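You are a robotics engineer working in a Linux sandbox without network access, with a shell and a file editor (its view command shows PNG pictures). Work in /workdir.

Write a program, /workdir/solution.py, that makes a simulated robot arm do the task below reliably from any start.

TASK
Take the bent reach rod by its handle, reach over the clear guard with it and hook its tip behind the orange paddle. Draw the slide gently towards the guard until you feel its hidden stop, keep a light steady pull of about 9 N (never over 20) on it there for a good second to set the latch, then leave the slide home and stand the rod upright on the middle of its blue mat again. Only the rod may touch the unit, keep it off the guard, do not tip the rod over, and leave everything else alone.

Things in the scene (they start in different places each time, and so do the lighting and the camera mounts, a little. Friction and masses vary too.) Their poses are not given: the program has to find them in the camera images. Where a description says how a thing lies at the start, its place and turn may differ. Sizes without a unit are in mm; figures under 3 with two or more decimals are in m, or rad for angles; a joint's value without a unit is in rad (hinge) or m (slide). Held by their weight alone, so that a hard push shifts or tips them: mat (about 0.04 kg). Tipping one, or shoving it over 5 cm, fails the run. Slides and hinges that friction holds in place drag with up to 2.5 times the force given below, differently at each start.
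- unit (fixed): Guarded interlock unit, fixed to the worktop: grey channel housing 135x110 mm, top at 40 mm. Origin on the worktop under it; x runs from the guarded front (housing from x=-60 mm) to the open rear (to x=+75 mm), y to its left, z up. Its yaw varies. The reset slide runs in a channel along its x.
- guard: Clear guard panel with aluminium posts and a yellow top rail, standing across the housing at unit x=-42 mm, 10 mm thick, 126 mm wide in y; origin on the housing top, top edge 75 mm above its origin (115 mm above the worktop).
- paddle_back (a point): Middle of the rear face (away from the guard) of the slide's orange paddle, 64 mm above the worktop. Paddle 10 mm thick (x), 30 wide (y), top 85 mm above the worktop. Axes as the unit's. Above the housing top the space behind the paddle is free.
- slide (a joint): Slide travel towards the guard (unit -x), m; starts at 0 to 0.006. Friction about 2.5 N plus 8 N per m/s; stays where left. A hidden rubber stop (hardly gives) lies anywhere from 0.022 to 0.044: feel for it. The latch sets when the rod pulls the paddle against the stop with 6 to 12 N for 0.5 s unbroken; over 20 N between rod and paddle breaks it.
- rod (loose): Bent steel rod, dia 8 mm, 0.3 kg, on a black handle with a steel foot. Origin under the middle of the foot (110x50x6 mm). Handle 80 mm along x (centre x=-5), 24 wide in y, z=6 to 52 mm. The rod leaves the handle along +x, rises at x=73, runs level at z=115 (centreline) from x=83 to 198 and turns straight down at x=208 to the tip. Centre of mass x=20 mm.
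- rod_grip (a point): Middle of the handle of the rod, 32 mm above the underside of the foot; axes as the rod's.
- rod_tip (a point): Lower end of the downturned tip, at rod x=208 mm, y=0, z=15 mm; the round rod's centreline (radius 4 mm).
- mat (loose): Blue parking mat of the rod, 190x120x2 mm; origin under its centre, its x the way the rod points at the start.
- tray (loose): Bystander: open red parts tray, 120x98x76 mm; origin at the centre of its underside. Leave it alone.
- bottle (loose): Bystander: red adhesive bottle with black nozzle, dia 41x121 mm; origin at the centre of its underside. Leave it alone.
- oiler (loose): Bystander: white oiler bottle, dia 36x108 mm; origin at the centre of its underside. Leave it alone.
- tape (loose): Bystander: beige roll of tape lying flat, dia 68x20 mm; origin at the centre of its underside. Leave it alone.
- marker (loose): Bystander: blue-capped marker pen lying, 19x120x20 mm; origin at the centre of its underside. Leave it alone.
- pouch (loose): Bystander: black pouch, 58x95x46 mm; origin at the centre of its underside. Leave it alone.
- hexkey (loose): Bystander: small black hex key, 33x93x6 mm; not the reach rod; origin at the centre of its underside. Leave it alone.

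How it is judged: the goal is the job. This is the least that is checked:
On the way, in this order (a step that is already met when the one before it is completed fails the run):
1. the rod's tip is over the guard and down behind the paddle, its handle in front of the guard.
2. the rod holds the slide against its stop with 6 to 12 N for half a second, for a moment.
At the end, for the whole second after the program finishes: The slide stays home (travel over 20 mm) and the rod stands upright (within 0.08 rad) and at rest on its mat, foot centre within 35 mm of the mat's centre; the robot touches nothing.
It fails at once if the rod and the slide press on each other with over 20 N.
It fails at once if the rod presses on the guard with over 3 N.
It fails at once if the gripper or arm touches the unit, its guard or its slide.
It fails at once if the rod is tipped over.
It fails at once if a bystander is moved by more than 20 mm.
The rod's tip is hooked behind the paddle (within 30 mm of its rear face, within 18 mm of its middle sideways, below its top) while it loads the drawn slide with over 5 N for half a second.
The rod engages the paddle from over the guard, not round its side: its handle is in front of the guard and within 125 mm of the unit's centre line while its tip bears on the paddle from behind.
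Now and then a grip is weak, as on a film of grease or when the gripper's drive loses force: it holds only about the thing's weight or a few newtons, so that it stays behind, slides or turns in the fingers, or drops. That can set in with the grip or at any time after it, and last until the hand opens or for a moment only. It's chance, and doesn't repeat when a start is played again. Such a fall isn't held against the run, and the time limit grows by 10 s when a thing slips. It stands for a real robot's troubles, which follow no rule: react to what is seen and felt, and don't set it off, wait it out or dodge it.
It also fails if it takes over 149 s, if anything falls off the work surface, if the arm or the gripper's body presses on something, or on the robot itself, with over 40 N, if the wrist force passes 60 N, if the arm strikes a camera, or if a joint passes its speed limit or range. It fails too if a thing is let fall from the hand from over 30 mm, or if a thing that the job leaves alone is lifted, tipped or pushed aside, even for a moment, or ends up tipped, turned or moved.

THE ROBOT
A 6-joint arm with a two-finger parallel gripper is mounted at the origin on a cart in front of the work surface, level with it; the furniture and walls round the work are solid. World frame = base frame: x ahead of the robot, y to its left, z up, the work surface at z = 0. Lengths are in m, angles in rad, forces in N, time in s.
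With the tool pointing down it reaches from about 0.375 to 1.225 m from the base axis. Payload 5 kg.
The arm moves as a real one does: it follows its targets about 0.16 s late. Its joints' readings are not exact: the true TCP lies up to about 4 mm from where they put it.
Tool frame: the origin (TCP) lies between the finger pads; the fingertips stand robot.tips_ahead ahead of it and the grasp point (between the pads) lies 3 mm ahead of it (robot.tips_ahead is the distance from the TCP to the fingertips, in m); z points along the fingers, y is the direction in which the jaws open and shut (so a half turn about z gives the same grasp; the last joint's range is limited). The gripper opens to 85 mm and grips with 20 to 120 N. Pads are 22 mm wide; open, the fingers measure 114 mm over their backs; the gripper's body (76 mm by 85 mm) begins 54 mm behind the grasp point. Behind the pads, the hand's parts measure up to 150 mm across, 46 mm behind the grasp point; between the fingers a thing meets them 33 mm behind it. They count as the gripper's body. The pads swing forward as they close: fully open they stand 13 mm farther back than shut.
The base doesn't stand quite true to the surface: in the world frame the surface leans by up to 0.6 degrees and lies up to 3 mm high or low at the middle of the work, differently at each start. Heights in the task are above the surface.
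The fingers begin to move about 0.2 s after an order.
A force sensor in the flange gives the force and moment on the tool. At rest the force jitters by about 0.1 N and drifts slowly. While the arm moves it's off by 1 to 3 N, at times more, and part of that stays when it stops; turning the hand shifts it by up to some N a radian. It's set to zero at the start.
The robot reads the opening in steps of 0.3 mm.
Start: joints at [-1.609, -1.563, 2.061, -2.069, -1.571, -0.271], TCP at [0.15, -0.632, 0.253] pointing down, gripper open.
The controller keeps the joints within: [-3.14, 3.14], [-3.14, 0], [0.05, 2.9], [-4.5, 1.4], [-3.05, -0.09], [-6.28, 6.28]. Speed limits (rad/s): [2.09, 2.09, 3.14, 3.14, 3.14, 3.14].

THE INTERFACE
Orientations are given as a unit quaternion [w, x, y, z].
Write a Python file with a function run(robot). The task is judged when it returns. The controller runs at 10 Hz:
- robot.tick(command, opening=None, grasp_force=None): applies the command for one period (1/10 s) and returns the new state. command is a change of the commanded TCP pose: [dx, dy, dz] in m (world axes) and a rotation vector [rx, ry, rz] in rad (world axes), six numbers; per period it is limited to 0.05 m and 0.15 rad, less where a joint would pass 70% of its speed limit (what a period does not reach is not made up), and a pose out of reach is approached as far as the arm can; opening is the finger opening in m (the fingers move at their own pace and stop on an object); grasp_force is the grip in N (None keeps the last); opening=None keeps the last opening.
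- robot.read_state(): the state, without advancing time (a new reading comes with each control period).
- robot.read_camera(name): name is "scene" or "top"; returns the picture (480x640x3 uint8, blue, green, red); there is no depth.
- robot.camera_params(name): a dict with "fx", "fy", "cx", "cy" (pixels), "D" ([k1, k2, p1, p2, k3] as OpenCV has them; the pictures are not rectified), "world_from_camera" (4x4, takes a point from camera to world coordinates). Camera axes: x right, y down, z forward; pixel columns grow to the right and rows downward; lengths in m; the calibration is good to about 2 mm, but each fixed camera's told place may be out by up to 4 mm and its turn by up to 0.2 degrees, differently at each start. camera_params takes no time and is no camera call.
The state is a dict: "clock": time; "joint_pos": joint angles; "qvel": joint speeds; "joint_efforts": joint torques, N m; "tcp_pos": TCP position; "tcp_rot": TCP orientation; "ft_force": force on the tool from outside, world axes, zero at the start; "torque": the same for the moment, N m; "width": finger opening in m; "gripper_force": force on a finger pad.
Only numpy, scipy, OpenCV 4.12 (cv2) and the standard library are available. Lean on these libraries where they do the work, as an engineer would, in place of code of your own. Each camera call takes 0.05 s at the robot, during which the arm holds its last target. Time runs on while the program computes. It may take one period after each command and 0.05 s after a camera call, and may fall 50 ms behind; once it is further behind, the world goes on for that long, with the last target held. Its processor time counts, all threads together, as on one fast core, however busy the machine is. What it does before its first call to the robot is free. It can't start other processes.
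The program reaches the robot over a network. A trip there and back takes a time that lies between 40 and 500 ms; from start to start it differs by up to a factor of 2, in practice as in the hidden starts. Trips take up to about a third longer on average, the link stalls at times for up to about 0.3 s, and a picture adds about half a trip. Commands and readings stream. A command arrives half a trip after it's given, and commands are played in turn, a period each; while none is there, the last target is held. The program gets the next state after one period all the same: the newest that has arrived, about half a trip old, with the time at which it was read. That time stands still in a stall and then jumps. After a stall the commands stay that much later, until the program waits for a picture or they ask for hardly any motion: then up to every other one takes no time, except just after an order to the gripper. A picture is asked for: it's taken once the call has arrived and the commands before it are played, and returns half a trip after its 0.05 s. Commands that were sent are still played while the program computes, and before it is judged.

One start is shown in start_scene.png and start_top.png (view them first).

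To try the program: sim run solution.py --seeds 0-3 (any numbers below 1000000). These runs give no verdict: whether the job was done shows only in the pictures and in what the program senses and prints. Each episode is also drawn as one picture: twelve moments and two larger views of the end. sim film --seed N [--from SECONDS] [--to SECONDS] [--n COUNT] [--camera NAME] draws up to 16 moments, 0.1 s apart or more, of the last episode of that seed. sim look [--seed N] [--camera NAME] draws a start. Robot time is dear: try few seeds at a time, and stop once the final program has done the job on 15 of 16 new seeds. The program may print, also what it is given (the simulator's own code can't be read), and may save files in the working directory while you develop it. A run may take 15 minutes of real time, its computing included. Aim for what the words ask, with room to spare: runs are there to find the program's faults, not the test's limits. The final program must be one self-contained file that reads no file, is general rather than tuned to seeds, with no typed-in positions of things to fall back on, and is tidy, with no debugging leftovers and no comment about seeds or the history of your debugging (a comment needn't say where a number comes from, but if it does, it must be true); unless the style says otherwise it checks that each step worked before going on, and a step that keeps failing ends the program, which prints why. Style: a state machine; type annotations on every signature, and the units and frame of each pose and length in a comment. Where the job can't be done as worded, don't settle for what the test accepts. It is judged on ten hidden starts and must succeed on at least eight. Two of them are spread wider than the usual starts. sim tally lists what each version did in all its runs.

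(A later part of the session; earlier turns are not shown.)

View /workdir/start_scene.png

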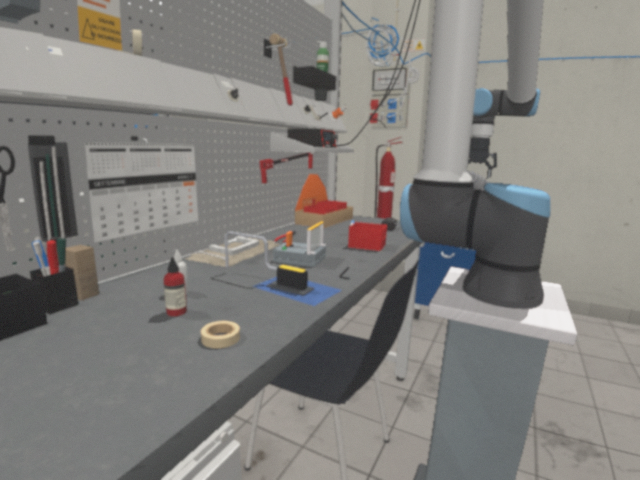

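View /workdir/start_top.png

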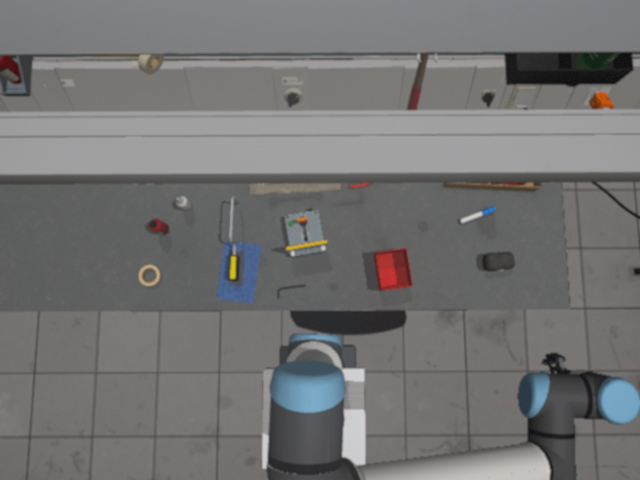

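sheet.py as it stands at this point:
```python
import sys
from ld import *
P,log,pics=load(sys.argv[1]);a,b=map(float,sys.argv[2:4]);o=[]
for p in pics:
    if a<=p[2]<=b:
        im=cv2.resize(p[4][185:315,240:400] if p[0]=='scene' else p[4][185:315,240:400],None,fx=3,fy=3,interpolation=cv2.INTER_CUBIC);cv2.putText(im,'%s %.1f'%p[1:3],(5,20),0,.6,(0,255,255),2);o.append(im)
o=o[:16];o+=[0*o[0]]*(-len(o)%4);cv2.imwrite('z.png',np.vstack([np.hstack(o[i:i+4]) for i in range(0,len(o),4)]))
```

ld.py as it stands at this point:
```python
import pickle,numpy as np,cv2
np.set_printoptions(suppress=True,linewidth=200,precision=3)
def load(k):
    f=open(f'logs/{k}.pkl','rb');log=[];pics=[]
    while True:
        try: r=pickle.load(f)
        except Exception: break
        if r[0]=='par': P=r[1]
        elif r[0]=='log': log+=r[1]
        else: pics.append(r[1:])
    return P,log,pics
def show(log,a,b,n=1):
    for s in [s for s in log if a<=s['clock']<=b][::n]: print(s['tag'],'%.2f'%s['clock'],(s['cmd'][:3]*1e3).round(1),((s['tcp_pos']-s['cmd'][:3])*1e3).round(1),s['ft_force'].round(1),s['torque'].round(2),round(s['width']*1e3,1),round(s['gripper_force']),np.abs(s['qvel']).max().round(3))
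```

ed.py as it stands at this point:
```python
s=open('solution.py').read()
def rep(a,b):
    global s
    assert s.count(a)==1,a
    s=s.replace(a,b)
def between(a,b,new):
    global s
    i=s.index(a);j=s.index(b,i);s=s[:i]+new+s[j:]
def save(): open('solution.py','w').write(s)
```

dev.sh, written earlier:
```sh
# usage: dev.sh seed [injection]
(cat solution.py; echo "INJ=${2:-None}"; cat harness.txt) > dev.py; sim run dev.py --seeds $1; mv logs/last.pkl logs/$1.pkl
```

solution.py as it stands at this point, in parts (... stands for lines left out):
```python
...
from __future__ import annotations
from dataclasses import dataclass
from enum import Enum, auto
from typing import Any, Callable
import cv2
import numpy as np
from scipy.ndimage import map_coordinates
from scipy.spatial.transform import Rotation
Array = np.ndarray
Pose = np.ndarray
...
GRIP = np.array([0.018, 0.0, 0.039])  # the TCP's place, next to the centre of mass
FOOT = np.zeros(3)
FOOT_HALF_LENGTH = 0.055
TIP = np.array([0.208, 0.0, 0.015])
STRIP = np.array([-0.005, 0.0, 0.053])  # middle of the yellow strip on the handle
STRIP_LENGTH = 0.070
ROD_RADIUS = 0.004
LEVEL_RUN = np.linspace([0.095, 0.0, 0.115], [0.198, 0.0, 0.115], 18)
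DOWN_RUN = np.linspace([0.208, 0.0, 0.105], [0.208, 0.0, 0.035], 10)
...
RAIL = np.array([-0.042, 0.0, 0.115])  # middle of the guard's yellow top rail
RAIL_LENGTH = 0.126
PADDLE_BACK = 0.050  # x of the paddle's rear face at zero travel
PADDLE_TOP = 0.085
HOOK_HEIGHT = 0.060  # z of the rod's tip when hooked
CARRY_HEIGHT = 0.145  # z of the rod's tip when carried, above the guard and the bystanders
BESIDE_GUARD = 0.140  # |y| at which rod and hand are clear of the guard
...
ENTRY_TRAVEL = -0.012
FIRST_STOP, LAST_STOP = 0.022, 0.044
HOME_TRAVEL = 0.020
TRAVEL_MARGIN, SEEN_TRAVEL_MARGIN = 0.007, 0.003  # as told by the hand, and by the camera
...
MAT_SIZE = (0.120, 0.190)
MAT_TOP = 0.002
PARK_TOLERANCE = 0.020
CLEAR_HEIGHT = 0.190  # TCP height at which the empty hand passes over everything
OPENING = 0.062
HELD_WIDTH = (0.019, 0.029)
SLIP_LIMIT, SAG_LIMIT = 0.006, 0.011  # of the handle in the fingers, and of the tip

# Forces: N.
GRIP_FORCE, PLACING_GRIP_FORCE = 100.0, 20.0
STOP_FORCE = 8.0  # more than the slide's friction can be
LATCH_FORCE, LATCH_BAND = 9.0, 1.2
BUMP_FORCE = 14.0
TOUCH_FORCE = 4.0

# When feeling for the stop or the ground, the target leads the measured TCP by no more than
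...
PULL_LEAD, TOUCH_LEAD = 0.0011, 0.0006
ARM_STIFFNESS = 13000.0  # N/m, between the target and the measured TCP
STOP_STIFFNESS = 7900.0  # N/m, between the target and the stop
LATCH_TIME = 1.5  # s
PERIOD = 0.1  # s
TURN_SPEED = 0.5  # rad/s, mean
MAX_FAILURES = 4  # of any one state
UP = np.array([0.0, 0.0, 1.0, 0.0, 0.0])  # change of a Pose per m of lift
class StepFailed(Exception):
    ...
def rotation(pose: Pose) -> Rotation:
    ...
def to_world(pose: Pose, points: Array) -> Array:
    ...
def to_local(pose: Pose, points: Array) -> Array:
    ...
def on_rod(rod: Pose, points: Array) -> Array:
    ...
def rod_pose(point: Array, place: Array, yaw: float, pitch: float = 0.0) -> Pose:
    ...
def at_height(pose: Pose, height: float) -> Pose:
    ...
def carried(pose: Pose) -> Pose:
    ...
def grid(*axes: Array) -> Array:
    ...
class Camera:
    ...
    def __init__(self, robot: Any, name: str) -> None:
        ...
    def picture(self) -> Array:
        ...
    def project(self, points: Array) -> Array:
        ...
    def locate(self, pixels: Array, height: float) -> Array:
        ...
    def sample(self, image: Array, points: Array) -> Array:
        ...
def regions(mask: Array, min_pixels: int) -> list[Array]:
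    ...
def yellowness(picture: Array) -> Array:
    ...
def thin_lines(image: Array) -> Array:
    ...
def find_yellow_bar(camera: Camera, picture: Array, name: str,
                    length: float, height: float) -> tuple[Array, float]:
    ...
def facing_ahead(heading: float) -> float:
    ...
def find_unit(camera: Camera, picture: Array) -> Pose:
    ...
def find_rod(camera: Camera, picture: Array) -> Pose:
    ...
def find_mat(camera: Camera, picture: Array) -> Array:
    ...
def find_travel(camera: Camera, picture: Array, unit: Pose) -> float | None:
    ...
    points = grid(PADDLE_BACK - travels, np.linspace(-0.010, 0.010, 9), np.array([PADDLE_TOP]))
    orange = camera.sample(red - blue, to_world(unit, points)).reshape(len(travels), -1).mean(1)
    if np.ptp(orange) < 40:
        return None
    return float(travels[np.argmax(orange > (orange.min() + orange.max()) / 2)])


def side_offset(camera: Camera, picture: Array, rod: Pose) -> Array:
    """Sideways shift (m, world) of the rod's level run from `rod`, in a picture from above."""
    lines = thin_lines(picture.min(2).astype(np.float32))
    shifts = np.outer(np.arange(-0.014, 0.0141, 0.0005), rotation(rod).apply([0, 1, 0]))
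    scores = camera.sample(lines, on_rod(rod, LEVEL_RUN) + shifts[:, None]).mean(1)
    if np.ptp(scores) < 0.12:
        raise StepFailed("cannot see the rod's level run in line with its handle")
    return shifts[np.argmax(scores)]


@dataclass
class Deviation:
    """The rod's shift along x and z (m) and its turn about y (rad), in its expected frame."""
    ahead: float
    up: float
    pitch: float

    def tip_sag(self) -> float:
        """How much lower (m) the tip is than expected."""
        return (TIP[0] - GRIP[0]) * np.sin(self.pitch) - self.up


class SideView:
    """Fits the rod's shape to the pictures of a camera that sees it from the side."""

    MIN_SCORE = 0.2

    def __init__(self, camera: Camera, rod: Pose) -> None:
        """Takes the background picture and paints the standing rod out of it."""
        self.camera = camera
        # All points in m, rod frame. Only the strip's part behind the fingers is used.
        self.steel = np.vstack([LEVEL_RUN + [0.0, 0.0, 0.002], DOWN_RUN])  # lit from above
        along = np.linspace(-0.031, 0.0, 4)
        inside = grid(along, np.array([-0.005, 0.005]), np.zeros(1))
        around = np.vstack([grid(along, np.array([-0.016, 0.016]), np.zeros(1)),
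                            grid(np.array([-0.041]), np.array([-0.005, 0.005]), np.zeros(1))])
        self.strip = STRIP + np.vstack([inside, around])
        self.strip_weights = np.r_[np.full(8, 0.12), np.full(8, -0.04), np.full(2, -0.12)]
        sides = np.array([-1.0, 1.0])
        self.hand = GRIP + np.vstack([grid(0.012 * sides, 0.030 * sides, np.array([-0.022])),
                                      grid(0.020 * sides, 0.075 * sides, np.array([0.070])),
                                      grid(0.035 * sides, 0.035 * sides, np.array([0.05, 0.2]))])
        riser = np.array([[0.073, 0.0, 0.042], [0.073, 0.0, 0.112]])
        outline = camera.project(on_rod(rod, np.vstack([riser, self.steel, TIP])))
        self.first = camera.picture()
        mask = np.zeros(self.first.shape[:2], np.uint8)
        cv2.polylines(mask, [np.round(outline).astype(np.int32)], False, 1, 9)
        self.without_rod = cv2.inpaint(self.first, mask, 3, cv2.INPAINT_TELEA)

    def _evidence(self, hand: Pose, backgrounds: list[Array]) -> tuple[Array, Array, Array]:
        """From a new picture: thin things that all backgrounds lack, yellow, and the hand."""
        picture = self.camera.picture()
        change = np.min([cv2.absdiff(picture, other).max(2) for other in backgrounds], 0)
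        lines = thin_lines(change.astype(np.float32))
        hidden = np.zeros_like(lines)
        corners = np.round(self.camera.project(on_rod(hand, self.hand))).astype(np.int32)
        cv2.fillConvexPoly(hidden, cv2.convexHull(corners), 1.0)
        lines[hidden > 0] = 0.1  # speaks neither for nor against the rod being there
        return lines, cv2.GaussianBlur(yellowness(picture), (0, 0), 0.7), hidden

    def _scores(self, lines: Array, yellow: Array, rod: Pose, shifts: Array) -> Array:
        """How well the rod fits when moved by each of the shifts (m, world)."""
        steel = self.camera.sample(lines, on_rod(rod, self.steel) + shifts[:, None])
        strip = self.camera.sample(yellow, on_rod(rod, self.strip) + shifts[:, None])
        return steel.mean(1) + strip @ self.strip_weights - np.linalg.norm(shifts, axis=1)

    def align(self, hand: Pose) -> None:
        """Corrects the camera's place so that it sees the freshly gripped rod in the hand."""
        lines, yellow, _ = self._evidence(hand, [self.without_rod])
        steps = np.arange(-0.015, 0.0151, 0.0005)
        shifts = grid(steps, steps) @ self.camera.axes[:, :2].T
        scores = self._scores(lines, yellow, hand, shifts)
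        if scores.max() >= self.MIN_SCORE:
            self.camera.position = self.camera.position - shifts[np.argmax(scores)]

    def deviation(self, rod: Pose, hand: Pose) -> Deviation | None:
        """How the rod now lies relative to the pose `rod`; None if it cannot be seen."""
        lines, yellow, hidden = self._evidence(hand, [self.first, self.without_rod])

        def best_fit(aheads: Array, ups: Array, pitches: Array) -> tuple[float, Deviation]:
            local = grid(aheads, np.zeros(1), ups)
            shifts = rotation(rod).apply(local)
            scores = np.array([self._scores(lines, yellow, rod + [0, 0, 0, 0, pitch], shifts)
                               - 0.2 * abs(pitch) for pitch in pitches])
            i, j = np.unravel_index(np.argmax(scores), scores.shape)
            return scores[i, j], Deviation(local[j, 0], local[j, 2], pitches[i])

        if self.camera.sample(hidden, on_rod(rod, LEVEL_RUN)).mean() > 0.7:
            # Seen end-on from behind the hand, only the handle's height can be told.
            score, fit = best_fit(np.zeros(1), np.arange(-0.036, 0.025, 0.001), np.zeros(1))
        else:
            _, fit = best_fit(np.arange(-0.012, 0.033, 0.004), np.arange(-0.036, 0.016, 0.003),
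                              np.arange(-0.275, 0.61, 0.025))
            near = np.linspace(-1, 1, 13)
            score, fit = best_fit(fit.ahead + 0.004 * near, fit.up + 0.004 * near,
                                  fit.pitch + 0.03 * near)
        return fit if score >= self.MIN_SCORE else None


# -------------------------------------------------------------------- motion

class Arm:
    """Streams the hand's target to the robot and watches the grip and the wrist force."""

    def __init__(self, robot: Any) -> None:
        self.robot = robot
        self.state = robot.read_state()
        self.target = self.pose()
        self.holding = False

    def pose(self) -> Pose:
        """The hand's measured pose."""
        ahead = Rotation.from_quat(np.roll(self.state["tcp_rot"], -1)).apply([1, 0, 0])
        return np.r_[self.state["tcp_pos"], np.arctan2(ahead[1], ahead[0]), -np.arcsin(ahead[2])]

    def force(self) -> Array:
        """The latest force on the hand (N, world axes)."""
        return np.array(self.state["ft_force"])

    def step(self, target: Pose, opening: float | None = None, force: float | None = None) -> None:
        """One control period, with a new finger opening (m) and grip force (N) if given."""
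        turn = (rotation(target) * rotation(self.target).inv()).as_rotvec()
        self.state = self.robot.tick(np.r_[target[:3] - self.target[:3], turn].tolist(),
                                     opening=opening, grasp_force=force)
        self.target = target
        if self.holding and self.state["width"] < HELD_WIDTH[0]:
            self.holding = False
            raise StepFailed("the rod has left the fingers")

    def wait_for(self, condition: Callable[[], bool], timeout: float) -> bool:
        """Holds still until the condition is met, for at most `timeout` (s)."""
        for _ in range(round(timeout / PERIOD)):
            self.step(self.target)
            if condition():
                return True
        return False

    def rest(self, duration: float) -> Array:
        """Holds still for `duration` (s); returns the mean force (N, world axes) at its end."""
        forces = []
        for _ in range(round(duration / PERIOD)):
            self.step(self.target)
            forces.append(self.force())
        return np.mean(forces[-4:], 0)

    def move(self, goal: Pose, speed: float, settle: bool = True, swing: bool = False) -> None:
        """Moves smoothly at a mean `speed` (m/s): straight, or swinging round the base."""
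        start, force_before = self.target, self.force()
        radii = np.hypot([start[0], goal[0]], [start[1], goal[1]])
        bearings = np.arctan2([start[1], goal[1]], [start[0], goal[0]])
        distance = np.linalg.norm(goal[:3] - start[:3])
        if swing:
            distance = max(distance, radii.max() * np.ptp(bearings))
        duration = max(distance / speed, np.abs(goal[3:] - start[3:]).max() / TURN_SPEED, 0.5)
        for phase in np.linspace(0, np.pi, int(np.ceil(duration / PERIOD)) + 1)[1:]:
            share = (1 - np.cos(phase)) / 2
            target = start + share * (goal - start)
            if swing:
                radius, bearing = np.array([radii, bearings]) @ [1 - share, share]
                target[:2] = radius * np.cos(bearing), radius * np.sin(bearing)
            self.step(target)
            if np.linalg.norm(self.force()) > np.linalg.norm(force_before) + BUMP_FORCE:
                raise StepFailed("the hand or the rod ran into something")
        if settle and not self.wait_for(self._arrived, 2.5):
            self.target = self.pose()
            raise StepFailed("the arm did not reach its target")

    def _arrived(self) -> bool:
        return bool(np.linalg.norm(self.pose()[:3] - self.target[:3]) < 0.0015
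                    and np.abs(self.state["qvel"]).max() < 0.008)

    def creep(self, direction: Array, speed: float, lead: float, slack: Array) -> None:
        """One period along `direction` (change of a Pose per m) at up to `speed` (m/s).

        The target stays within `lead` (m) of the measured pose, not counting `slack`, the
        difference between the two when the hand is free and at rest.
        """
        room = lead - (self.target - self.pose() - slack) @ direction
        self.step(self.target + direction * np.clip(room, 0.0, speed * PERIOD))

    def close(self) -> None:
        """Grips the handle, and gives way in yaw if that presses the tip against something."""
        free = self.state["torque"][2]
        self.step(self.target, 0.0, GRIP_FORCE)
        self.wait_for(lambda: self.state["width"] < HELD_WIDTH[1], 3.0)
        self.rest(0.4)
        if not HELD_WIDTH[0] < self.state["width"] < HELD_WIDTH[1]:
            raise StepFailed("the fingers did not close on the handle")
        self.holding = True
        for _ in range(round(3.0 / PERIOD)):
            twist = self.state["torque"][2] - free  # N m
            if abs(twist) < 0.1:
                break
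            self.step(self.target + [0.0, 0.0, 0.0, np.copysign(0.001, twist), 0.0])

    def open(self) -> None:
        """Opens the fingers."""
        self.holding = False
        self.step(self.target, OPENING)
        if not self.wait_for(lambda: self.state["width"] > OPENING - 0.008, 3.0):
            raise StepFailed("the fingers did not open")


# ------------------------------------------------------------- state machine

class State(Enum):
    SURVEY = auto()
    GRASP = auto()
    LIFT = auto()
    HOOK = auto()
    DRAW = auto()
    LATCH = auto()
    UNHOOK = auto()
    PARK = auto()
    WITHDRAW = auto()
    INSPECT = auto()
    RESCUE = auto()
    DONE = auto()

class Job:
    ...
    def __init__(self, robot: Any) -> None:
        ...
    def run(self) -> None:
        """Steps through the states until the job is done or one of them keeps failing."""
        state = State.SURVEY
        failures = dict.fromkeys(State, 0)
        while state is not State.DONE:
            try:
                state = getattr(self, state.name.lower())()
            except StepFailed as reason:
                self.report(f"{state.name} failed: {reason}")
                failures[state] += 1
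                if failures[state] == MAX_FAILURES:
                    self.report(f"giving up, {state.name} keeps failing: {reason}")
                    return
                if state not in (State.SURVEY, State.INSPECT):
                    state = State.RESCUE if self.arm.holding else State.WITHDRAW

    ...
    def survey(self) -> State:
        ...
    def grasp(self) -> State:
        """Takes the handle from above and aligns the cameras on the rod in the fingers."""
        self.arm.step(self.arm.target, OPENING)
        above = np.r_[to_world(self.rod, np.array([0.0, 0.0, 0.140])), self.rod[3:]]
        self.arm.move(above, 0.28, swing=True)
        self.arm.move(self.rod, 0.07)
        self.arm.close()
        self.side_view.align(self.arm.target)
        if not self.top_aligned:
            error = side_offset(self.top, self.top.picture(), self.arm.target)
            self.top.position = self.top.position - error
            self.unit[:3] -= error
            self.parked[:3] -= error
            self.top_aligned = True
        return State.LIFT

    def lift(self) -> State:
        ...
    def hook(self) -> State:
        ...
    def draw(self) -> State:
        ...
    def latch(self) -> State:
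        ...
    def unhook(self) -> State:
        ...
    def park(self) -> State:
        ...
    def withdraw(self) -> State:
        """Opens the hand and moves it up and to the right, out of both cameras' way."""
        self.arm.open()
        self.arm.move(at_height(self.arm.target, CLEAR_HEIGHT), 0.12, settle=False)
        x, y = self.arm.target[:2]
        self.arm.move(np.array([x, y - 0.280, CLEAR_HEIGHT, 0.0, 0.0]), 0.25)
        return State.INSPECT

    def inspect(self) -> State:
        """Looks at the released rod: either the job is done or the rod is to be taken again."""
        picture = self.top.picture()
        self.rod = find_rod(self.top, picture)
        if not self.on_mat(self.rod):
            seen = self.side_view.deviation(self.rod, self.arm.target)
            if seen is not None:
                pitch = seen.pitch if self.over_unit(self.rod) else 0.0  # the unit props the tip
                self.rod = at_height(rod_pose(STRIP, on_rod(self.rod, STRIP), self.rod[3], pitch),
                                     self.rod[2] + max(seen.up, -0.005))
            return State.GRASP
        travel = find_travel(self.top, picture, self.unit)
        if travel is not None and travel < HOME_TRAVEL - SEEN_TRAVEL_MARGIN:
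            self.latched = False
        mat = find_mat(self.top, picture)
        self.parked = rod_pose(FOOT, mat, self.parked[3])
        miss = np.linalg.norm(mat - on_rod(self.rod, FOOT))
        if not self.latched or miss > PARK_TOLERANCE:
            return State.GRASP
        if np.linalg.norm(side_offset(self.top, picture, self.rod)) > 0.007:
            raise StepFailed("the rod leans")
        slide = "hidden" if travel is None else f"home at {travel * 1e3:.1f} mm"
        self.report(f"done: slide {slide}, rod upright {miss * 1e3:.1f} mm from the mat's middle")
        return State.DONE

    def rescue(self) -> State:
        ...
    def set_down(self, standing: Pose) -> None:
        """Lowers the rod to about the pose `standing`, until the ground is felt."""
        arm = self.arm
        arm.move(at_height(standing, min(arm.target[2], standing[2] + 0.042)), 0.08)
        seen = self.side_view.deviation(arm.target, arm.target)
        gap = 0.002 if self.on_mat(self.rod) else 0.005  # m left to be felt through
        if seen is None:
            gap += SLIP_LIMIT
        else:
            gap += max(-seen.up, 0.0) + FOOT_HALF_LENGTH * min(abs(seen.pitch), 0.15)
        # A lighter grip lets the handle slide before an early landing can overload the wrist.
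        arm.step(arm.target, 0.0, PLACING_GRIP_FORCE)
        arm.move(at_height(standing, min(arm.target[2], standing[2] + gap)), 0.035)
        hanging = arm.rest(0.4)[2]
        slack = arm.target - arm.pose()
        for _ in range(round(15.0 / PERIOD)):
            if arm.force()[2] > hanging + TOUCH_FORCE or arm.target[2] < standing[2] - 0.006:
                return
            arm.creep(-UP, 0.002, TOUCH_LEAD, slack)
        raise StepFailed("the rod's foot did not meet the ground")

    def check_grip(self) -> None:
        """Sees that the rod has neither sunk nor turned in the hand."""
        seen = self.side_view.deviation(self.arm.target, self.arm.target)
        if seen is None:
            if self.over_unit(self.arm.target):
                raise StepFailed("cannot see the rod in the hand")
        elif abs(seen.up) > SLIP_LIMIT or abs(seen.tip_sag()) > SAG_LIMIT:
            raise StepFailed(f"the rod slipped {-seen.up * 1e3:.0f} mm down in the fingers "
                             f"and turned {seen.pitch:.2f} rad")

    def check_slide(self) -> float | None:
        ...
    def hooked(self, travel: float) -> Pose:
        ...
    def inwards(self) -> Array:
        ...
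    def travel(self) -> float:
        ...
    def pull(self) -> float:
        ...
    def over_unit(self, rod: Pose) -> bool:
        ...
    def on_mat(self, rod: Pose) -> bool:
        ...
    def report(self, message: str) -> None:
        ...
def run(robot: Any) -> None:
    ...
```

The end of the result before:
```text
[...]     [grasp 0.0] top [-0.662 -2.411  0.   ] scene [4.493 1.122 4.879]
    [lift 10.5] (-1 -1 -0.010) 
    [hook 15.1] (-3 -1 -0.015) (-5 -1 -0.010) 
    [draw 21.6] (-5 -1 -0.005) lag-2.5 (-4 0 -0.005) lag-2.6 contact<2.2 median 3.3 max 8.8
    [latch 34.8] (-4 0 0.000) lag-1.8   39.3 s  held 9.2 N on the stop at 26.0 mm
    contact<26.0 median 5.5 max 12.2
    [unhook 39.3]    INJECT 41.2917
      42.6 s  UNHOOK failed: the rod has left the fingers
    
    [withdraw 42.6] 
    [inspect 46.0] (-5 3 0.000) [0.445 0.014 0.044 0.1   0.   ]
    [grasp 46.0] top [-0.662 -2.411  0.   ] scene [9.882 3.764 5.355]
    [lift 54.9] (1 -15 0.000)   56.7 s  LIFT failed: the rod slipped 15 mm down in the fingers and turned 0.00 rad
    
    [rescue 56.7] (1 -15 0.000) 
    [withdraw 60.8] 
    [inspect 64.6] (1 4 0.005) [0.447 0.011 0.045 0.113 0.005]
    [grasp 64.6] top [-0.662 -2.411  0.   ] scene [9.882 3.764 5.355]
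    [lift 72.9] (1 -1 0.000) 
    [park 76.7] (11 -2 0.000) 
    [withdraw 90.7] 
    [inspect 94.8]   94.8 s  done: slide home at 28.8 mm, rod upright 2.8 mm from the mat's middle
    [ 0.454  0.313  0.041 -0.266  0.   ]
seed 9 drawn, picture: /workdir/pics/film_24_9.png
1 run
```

```bash
cd /workdir; sed -i "s/print('(%.0f %.0f %.3f)'%(d.ahead\*1e3,d.up\*1e3,d.pitch),end/print(d and '(%.0f %.0f %.3f)'%(d.ahead*1e3,d.up*1e3,d.pitch),end/" harness.txt; python3 sheet.py 9 39 96; python3 -c "
from ld import *
P,log,pics=load(9);show(log,50,61,4);show(log,68,76,4);show(log,80,92,6);P,log,pics=load(7);show(log,16,19,1)"
```

View /workdir/z.png

View /workdir/pics/film_23_7.png

```text
grasp 50.04 [445.3  13.6 125. ] [ 0.1 -0.  40. ] [-1.4  1.8 -0.3] [-0.02 -0.01 -0.02] 62.1 0 0.194
grasp 50.46 [445.3  13.6  82.2] [ 0.1 -0.1 44.8] [-1.   2.2  0.5] [-0.02 -0.02 -0.02] 62.1 0 0.317
grasp 50.84 [445.3  13.6  51.6] [ 0.2 -0.1 34.6] [-0.9  2.6  0.3] [-0.02 -0.02 -0.02] 62.1 0 0.317
grasp 51.25 [445.3  13.6  44. ] [-0.  -0.   9.7] [-1.1  2.4 -0.7] [-0.02 -0.01 -0.02] 62.1 0 0.178
grasp 51.66 [445.3  13.6  44. ] [-0.  -0.   0.1] [-1.3  2.1  0.1] [-0.01 -0.02 -0.02] 62.1 0 0.008
grasp 52.03 [445.3  13.6  44. ] [-0. -0.  0.] [-1.6  2.1  0. ] [-0.01 -0.02 -0.01] 62.1 0 0.0
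grasp 52.46 [445.3  13.6  44. ] [0. 0. 0.] [-0.8  6.1  0.4] [ 0.62 -0.18 -0.01] 28.7 0 0.02
grasp 52.84 [445.3  13.6  44. ] [0.  0.1 0. ] [-0.8  4.3  0.7] [ 0.53 -0.15  0.25] 23.9 15 0.002
grasp 53.26 [445.3  13.6  44. ] [0.  0.1 0. ] [-0.8  4.2  0.8] [ 0.54 -0.14  0.25] 23.9 15 0.004
grasp 53.63 [445.3  13.6  44. ] [0.  0.1 0. ] [-1.2  3.9  0.4] [ 0.48 -0.09  0.21] 23.9 13 0.01
grasp 54.05 [445.3  13.6  44. ] [-0.   0.1 -0. ] [-1.2  3.6  0.5] [ 0.43 -0.02  0.2 ] 23.9 14 0.009
grasp 54.45 [445.3  13.6  44. ] [-0.   0.1 -0. ] [-1.4  3.7  0.5] [ 0.4  -0.    0.17] 23.9 14 0.01
grasp 54.86 [445.3  13.6  44. ] [-0.  0. -0.] [-1.7  3.3  0.3] [0.25 0.01 0.08] 23.9 14 0.01
lift 55.81 [445.3  13.6  51.5] [-0.   0.  -7.5] [-1.1  2.3 -0.3] [ 0.04  0.01 -0.05] 23.9 14 0.001
lift 56.22 [445.3  13.6  59. ] [-0.1  0.1 -8.2] [-1.6  3.3 -2. ] [ 0.17 -0.    0.17] 23.7 15 0.118
lift 56.64 [445.3  13.6  59. ] [-0.1  0.1 -0.2] [-1.6  3.1 -1.9] [ 0.27 -0.04  0.23] 23.7 15 0.009
rescue 57.58 [445.3  13.6  59. ] [-0.1  0.1 -0.1] [-1.3  3.1 -2. ] [ 0.25 -0.06  0.22] 23.9 15 0.001
rescue 58.02 [445.3  13.6  59. ] [-0.1  0.1 -0.1] [-1.3  3.1 -2. ] [ 0.26 -0.06  0.22] 23.9 15 0.0
rescue 58.42 [445.3  13.6  59. ] [-0.1  0.1 -0.1] [-1.2  3.2 -2. ] [ 0.25 -0.05  0.22] 23.9 15 0.001
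rescue 59.39 [445.3  13.6  59. ] [-0.1  0.1 -0.1] [-1.3  3.1 -1.8] [ 0.26 -0.05  0.22] 23.9 15 0.001
rescue 59.80 [445.3  13.6  59. ] [-0.1  0.1 -0.1] [-1.6  3.5 -0.9] [0.3  0.07 0.29] 23.7 22 0.001
rescue 60.19 [445.3  13.6  59. ] [-0.1  0.1 -0.1] [-1.8  3.2 -1. ] [0.3  0.07 0.28] 23.7 22 0.0
rescue 60.58 [445.3  13.6  58.4] [-0.1  0.1  0.5] [-1.8  3.4 -1. ] [0.3  0.07 0.29] 23.7 22 0.001
grasp 68.08 [447.4  10.8 181.2] [ 0.  -0.   3.4] [-1.3  2.1 -0.5] [-0.02 -0.02 -0.01] 62.1 0 0.001
grasp 68.47 [447.3  10.8 155.8] [ 0.2 -0.  26. ] [-0.9  1.7 -0. ] [-0.02 -0.03 -0.01] 62.1 0 0.076
grasp 68.88 [447.1  10.7 114.7] [ 0.3 -0.  42.5] [-0.3  2.6  0.9] [-0.02 -0.03 -0.02] 62.1 0 0.24
grasp 69.28 [446.9  10.7  73.5] [ 0.4 -0.  43.4] [-1.7  0.9 -0.5] [-0.02 -0.03 -0.01] 62.1 0 0.327
grasp 69.68 [446.7  10.7  48.1] [ 0.2 -0.  27.6] [-2.4  2.1 -0.5] [-0.01 -0.02 -0.02] 62.1 0 0.29
grasp 70.08 [446.7  10.7  44.7] [-0.   0.   4.8] [-1.6  1.9 -0.6] [-0.02 -0.03 -0.01] 62.1 0 0.123
grasp 70.48 [446.7  10.7  44.7] [-0. -0.  0.] [-1.4  2.  -0.4] [-0.02 -0.02 -0.01] 62.1 0 0.002
grasp 70.88 [446.7  10.7  44.7] [-0. -0.  0.] [-1.3  2.  -0.1] [-0.02 -0.03 -0.02] 62.1 0 0.001
grasp 71.28 [446.7  10.7  44.7] [-0. -0. -0.] [-1.2  2.  -0.4] [-0.01 -0.03 -0.02] 30.0 0 0.001
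grasp 71.67 [446.7  10.7  44.7] [ 0.3 -0.   0.2] [-1.7  4.   5.7] [0.6  0.14 0.54] 22.9 97 0.0
grasp 72.08 [446.7  10.7  44.7] [ 0.3 -0.   0.2] [-1.8  4.1  5.7] [0.6  0.14 0.54] 22.9 97 0.001
grasp 72.47 [446.7  10.7  44.7] [ 0.3 -0.   0.2] [-2.   3.9  5.7] [0.63 0.15 0.38] 22.9 97 0.009
grasp 72.87 [446.7  10.7  44.7] [ 0.3 -0.   0.2] [-1.4  3.3  5. ] [0.44 0.03 0.04] 22.9 97 0.01
lift 73.88 [446.7  10.7  50.5] [ 0.3 -0.1 -5.6] [-1.4  2.6  4.7] [ 0.24  0.01 -0.1 ] 22.9 97 0.001
lift 74.28 [446.7  10.7  59.7] [-0.2  0.1 -9.3] [-1.5  2.  -3.7] [-0.03 -0.01 -0.01] 22.9 98 0.1
lift 74.68 [446.7  10.7  59.7] [-0.3  0.2 -0.6] [-1.8  3.9 -3.5] [0.58 0.12 0.38] 22.9 98 0.019
lift 75.67 [446.7  10.7  65.1] [-0.3  0.2 -5.7] [-1.5  4.1 -3.7] [0.59 0.07 0.37] 22.9 98 0.001
park 80.07 [452.6 315.1  83. ] [-0.1 -0.  27.6] [ 0.6  1.3 -2.6] [-0.01  0.01 -0.01] 22.9 98 0.276
park 80.66 [452.6 315.1  83. ] [-0.2 -0.1 -0.1] [-1.2  1.8 -2.4] [-0.  0. -0.] 22.9 98 0.005
park 81.86 [452.6 315.1  72.7] [-0.2 -0.1 10. ] [-0.8  1.8 -2.5] [-0.01  0.01 -0.  ] 22.9 98 0.009
park 82.46 [452.6 315.1  48.4] [-0.2 -0.1 15.3] [-1.2  2.1 -2.6] [-0.    0.02 -0.  ] 22.9 98 0.126
park 83.03 [452.6 315.1  47.7] [-0.2 -0.1 -0. ] [-1.3  1.8 -2.8] [-0.01  0.01  0.01] 22.9 98 0.007
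park 83.66 [452.6 315.1  47.5] [-0.2 -0.1  0. ] [-1.3  1.5 -2.8] [-0.    0.    0.01] 22.9 98 0.001
park 84.26 [452.6 315.1  46.9] [-0.2 -0.1  0.1] [-1.2  1.6 -3. ] [-0.01  0.01  0.01] 22.9 98 0.002
park 84.85 [452.6 315.1  46.3] [-0.2 -0.1  0.1] [-1.3  1.3 -2.8] [-0.01  0.01  0.  ] 22.9 98 0.003
park 85.46 [452.6 315.1  45.7] [-0.2 -0.1  0.2] [-0.9  1.6 -3. ] [-0.01  0.01  0.  ] 22.9 98 0.003
park 86.06 [452.6 315.1  45.1] [-0.2 -0.1  0.2] [-1.   1.6 -3. ] [-0.01  0.   -0.  ] 22.9 98 0.003
park 86.64 [452.6 315.1  44.5] [-0.2 -0.1  0.2] [-0.8  1.5 -2.8] [-0.01  0.01  0.  ] 22.9 98 0.004
park 87.25 [452.6 315.1  44. ] [-0.2 -0.1  0.1] [-0.8  1.5 -2.8] [-0.01  0.01  0.  ] 22.9 98 0.003
park 87.85 [452.6 315.1  43.5] [-0.2 -0.1  0.2] [-0.8  1.6 -3. ] [0.   0.01 0.  ] 22.9 98 0.003
park 88.45 [452.6 315.1  42.9] [-0.2 -0.1  0.3] [-0.8  1.8 -2.5] [-0.    0.02 -0.  ] 22.9 98 0.002
park 89.03 [452.6 315.1  42.4] [-0.2 -0.1  0.3] [-1.   1.4 -2.7] [-0.    0.01  0.  ] 22.9 98 0.002
park 89.66 [452.6 315.1  41.8] [-0.2 -0.1  0.3] [-0.8  1.4 -2.6] [-0.01  0.01 -0.01] 22.9 98 0.004
park 90.26 [452.6 315.1  41.3] [-0.2 -0.1  0.3] [-0.8  1.6 -2.3] [-0.02  0.02 -0.  ] 22.9 98 0.002
withdraw 90.86 [452.6 315.1  41. ] [0.1 0.  0.3] [-2.2  1.7  4.3] [-0.17  0.26 -0.03] 22.9 99 0.002
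withdraw 91.46 [452.6 315.1  41. ] [-0. -0.  0.] [-0.9  1.8  0.2] [-0.01 -0.01  0.  ] 47.3 0 0.001
hook 16.03 [ 490.8 -130.7  169. ] [  0.2 -82.9  -0.7] [-2.2  0.6 -2.1] [-0.06  0.07  0.02] 22.9 98 0.027
hook 16.15 [ 490.8 -107.7  169. ] [   0.2 -101.1   -0.3] [-1.9  1.1 -2.1] [-0.01  0.07  0.02] 22.9 98 0.084
hook 16.25 [490.7 -85.4 169. ] [   0.3 -115.5   -0.2] [-2.  -0.  -3.8] [-0.12  0.07  0.02] 22.9 98 0.154
hook 16.35 [490.6 -65.  169. ] [   0.4 -123.1   -0.2] [-2.5 -0.9 -4.9] [-0.11  0.06  0.02] 22.9 98 0.23
hook 16.44 [490.6 -47.8 169. ] [   0.5 -124.9   -0.2] [-1.6 -0.2 -2.6] [-0.05  0.06  0.02] 22.9 98 0.292
hook 16.55 [490.5 -34.7 169. ] [   0.5 -116.4   -0.2] [ 0.2  0.9 -2.7] [-0.02  0.05  0.02] 22.9 98 0.35
hook 16.62 [490.5 -26.6 169. ] [   0.5 -110.1   -0.2] [-1.   0.3 -3.9] [-0.02  0.05  0.01] 22.9 98 0.376
hook 16.76 [490.5 -23.8 169. ] [  0.5 -81.1  -0.2] [-0.9  0.9 -4.1] [0.05 0.06 0.02] 22.9 98 0.399
hook 16.82 [490.5 -23.8 169. ] [  0.4 -66.5  -0.2] [-1.2  1.6 -2.3] [0.06 0.05 0.02] 22.9 98 0.392
hook 16.93 [490.5 -23.8 169. ] [  0.3 -46.2  -0.2] [-2.5  1.3 -2.9] [0.09 0.06 0.02] 22.9 98 0.36
hook 17.03 [490.5 -23.8 169. ] [  0.1 -27.4  -0.2] [-1.6  1.8 -3.1] [0.11 0.05 0.02] 22.9 98 0.299
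hook 17.16 [490.5 -23.8 169. ] [  0.1 -11.5  -0.1] [-1.8  0.3  1.6] [0.12 0.03 0.03] 31.3 0 0.194
hook 17.21 [490.5 -23.8 169. ] [ 0.1 -7.3 -0. ] [-0.9  1.3  0.9] [0.12 0.03 0.02] 35.0 0 0.141
hook 17.34 [490.5 -23.8 169. ] [ 0.  -1.4 -0. ] [-1.7  0.8  0.2] [0.07 0.05 0.02] 35.0 0 0.039
hook 17.43 [490.5 -23.8 169. ] [ 0.  -0.4  0. ] [-2.   0.4  0.1] [0.04 0.04 0.02] 35.0 0 0.011
hook 17.55 [490.5 -23.8 169. ] [ 0.  -0.1  0. ] [-1.7  0.8 -0.1] [0.01 0.04 0.03] 35.0 0 0.003
```

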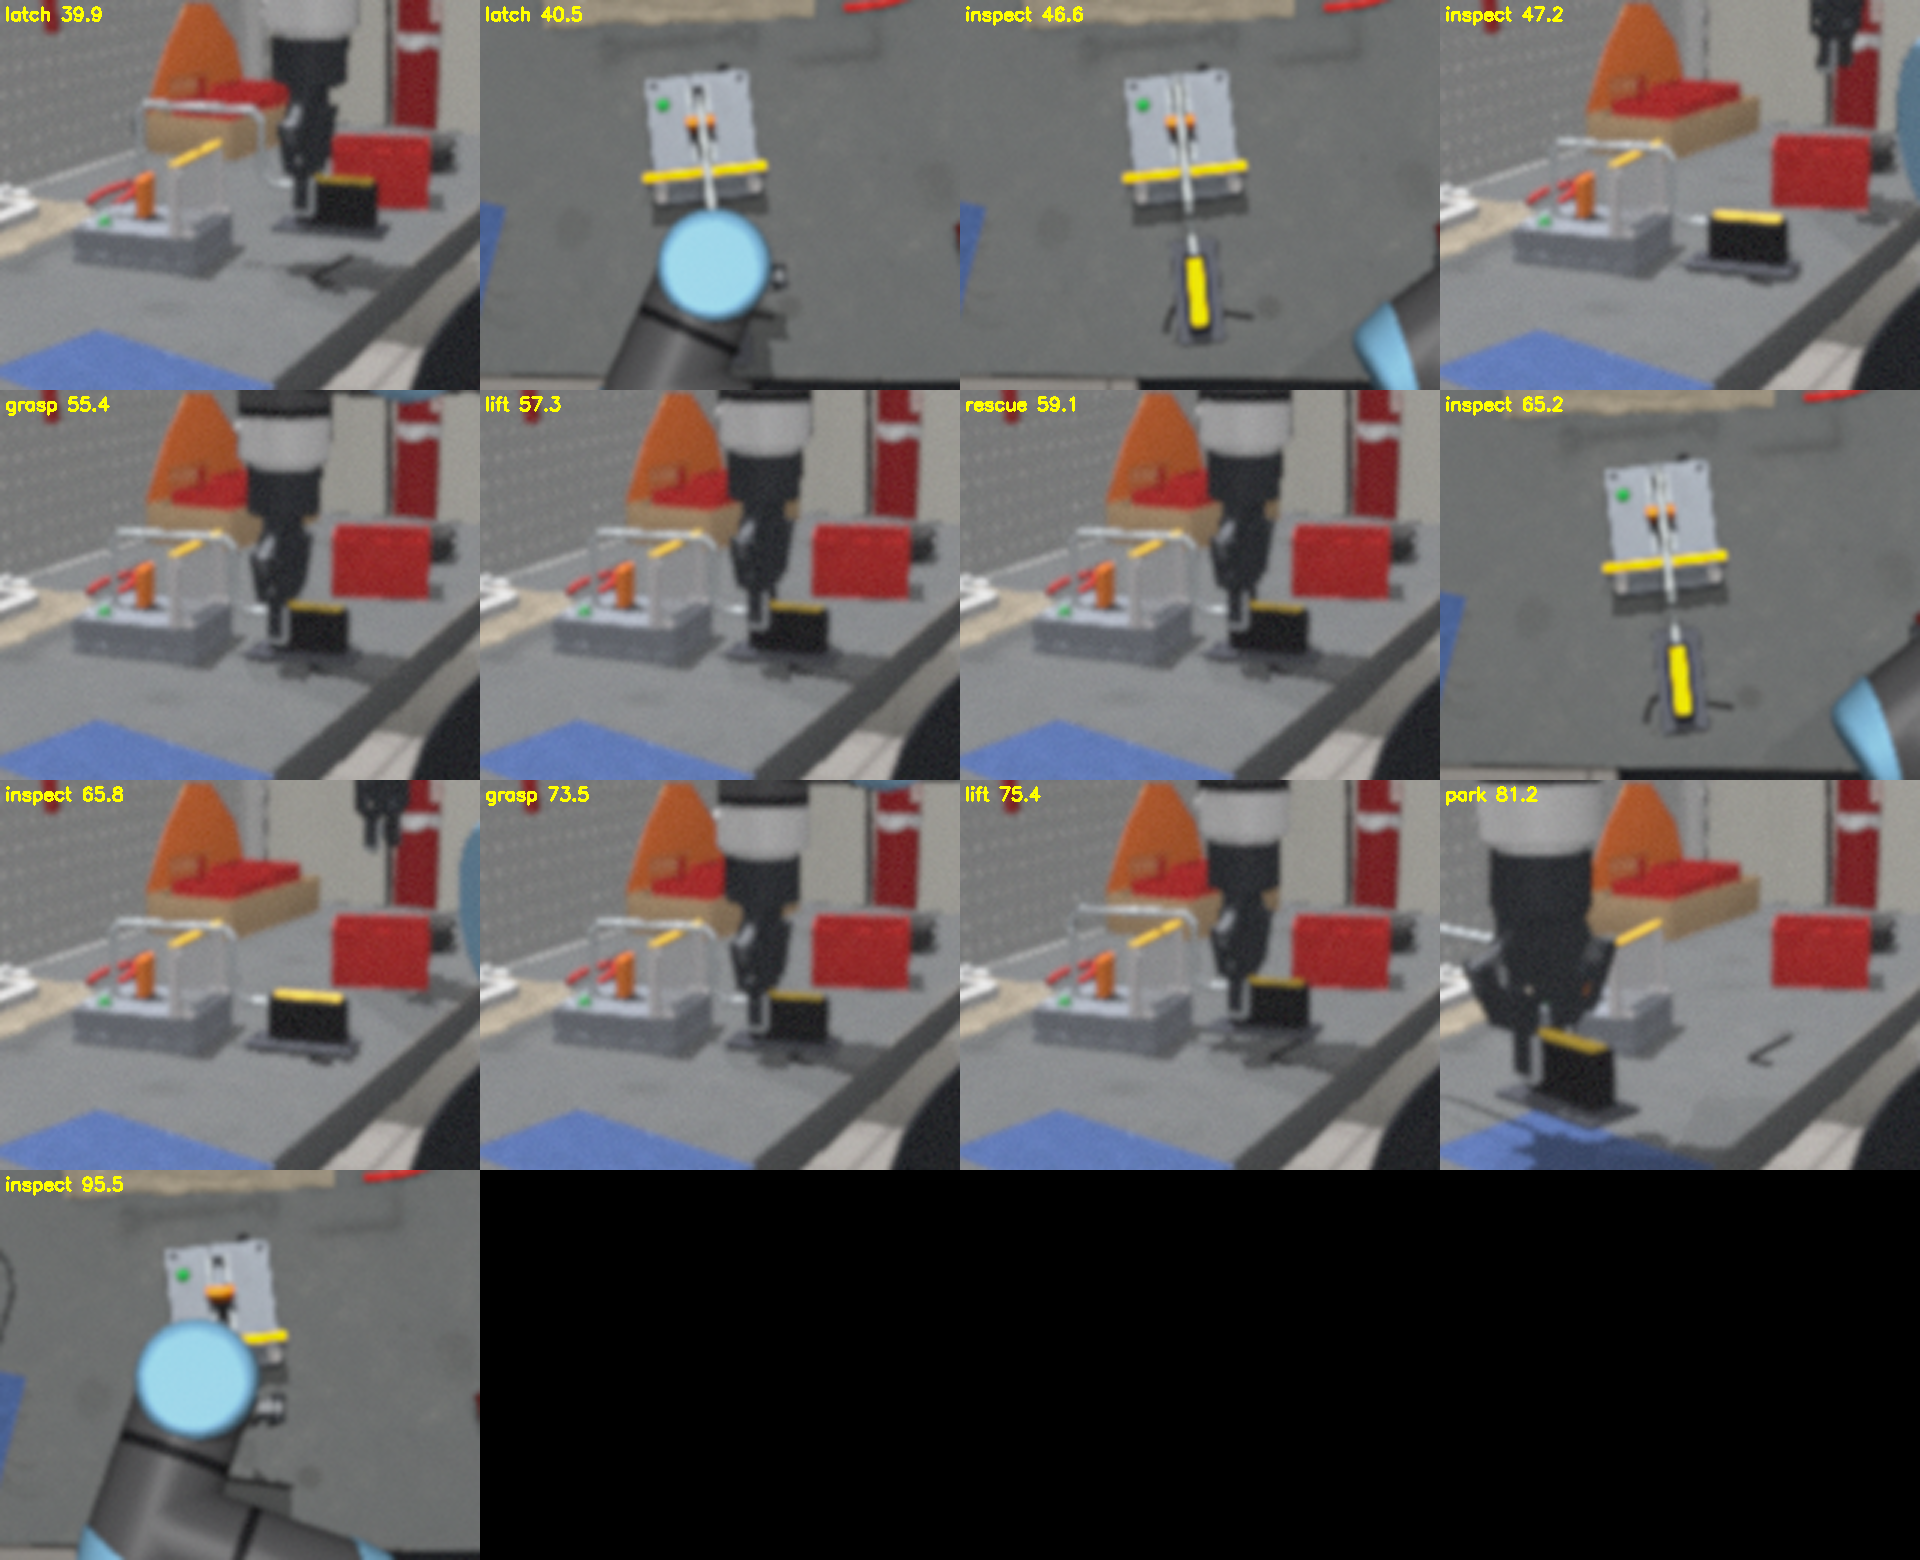

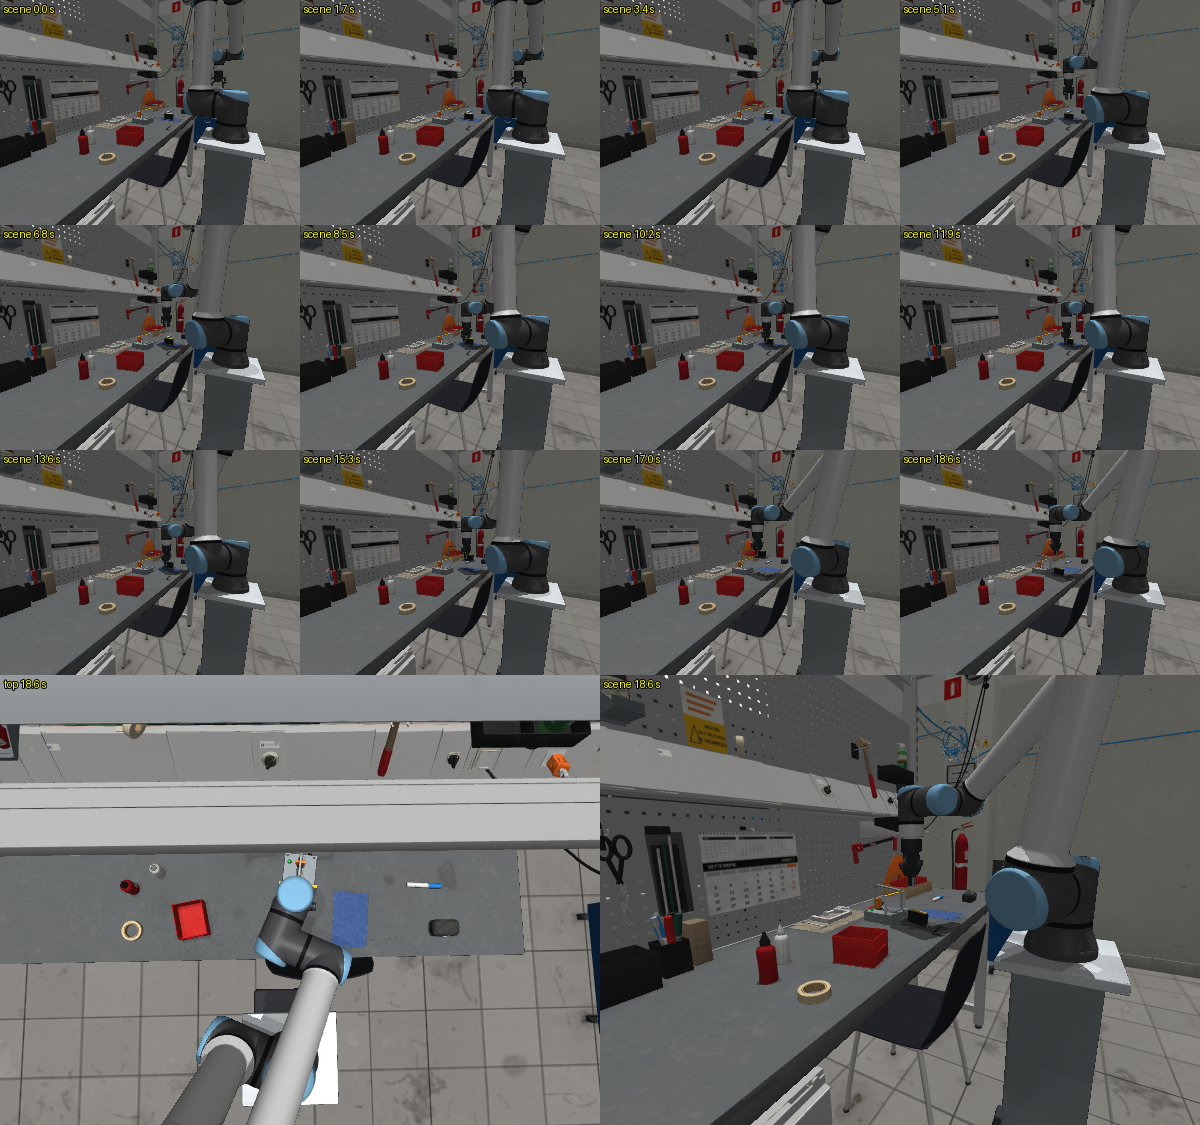

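```bash
cd /workdir; python3 - <<'E'
from ed import *
rep('GRIP_FORCE, PLACING_GRIP_FORCE = 100.0, 20.0','GRIP_FORCE = 100.0')
between('        gap = 0.002 if','        arm.move(at_height(standing, min(arm.target[2], standing[2] + gap))','''        gap = 0.002 if self.on_mat(self.rod) else 0.005  # m left to be felt through
        if seen is None:
            gap += SLIP_LIMIT
        elif arm.target[2] + seen.up < standing[2] + 0.003:
            return  # it has slid down in the fingers and stands already
        else:
            gap += max(-seen.up, 0.0) + FOOT_HALF_LENGTH * min(abs(seen.pitch), 0.15)
''')
rep('''        self.arm.close()
        self.side_view.align(self.arm.target)
        if not self.top_aligned:
            error = side_offset(self.top, self.top.picture(), self.arm.target)
''','''        self.arm.close()
        self.rod = self.arm.target
        self.side_view.align(self.rod)
        error = None if self.top_aligned else side_offset(self.top, self.top.picture(), self.rod)
        if error is not None:
''')
rep('''            self.top_aligned = True
''','''        self.top_aligned = True
''')
rep('''rod: Pose) -> Array:
    """Sideways shift (m, world) of the rod's level run from `rod`, in a picture from above."""''','''rod: Pose) -> Array | None:
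    """Sideways shift (m, world) of the level run from `rod`, seen from above; None if hidden."""''')
between('    if np.ptp(scores) < 0.12','\n\n@dataclass','    return shifts[np.argmax(scores)] if np.ptp(scores) > 0.12 else None\n')
between('        if np.linalg.norm(side_offset(self.top, picture','        slide = "hidden"','''        lean = side_offset(self.top, picture, self.rod)
        if lean is None or np.linalg.norm(lean) > 0.007:
            raise StepFailed("the rod's level run is not seen above its handle's line")
''')
rep('''            if np.linalg.norm(self.force()) > np.linalg.norm(force_before) + BUMP_FORCE:
''','''            grown = np.linalg.norm(self.force()) > np.linalg.norm(force_before)
            if grown and np.linalg.norm(self.force() - force_before) > BUMP_FORCE:
''')
rep('''        """Sees that the rod has neither sunk nor turned in the hand."""
''','''        """Checks that the pads press and that the rod has neither sunk nor turned in them."""
        if self.arm.state["gripper_force"] < GRIP_FORCE / 2:
            raise StepFailed(f"the grip has only {self.arm.state['gripper_force']:.0f} N")
''')
rep('''        x, y = self.arm.target[:2]
        self.arm.move(np.array([x, y - 0.280, CLEAR_HEIGHT, 0.0, 0.0]), 0.25)''','''        aside = min(self.arm.target[1], self.parked[1], self.unit[1]) - 0.220  # m, world y
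        self.arm.move(np.array([self.parked[0], aside, CLEAR_HEIGHT, 0.0, 0.0]), 0.25)''')
rep('    RESCUE = auto()\n','    RESCUE = auto()\n    ABORT = auto()\n')
rep('''                    return
                if state not in''','''                    state = State.ABORT
                elif state not in''')
rep('''    # Helpers
''','''    def abort(self) -> State:
        """Puts the rod down, if it is still in the hand, and ends the program."""
        try:
            if self.arm.holding:
                if self.rescue() is State.PARK:
                    self.park()
                self.withdraw()
        except StepFailed as reason:
            self.report(f"could not put the rod down: {reason}")
        return State.END

    # Helpers
''')
import ed
ed.s=ed.s.replace('State.DONE','State.END').replace('    DONE = auto()','    END = auto()')
save()
E
sed -i 's/State.DONE/State.END/' harness.txt; sh dev.sh 7 "('hook',0.4,0.027,0.3)"; sh dev.sh 8 "('latch',2.5,0.027,0.3)"
```

```text
seed 7: ran (26.13 s)
  peaks (forces smoothed over 0.04 s; joint_speed as a share of its limit): {'wrist_N': 7.93, 'joint_speed': 0.28}
  printed:
    
    [survey 0.0] [ 0.613 -0.041  0.    -0.121  0.   ] [ 0.491 -0.215  0.041 -0.135  0.   ]travel0 3.3
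    [grasp 0.0] top [0.27  1.982 0.   ] scene [5.226 1.723 4.997]
    [lift 9.9] (-1 -2 -0.020) 
    [hook 15.3]    INJECT 15.7
      17.0 s  HOOK failed: the rod has left the fingers
    
    [withdraw 17.0] 
    [inspect 21.3]   21.3 s  INSPECT failed: cannot see the top of the rod's handle
    
    [inspect 21.3]   21.3 s  INSPECT failed: cannot see the top of the rod's handle
    
    [inspect 21.3]   21.3 s  INSPECT failed: cannot see the top of the rod's handle
    
    [inspect 21.3]   21.3 s  INSPECT failed: cannot see the top of the rod's handle
      21.3 s  giving up, INSPECT keeps failing: cannot see the top of the rod's handle
    
    [abort 21.3] 
seed 7 drawn, picture: /workdir/pics/film_25_7.png
1 run
seed 8: ran (88.37 s, 0.35 s of it while the program computed)
  peaks (forces smoothed over 0.04 s; joint_speed as a share of its limit): {'wrist_N': 12.78, 'joint_speed': 0.38}
  printed:
    
    [survey 0.0] [ 0.617 -0.01   0.     0.126  0.   ] [ 0.492  0.196  0.041 -0.13   0.   ]travel0 3.0
    [grasp 0.0] top [0.26  1.983 0.   ] scene [-1.425 -0.569 -0.947]
    [lift 9.9] (0 -1 -0.010) 
    [hook 14.2] (0 -1 -0.010) (0 0 -0.005) 
    [draw 20.0] (2 -1 -0.015) lag1.3 (2 -1 -0.010) lag1.6 contact<2.7 median 5.3 max 10.5
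    [latch 31.5]    INJECT 33.9917
      34.9 s  LATCH failed: the rod has left the fingers
    
    [withdraw 34.9] 
    [inspect 38.3] (1 1 -0.025) [ 0.466 -0.028  0.042  0.13  -0.025]
    [grasp 38.3] top [0.26  1.983 0.   ] scene [-3.516 -1.927 -0.416]
    [lift 45.0] (0 -1 0.000) 
    [hook 48.7] (0 -1 -0.010) (-3 -1 -0.005) 
    [draw 53.3] (-1 -1 -0.005) lag-6.8 (-3 -1 -0.005) lag-0.4 contact<24.8 median 0.3 max 8.4
    [latch 62.4] (-2 -1 -0.005) lag0.5   66.9 s  held 9.1 N on the stop at 25.1 mm
    contact<25.1 median 7.1 max 11.3
    [unhook 66.9] (-1 -1 -0.005) 
    [park 70.4] (-1 -1 -0.005) 
    [withdraw 81.9] 
    [inspect 86.4]   86.4 s  done: slide home at 25.3 mm, rod upright 1.4 mm from the mat's middle
    [ 0.491  0.195  0.041 -0.115  0.   ]
seed 8 drawn, picture: /workdir/pics/film_26_8.png
1 run
```

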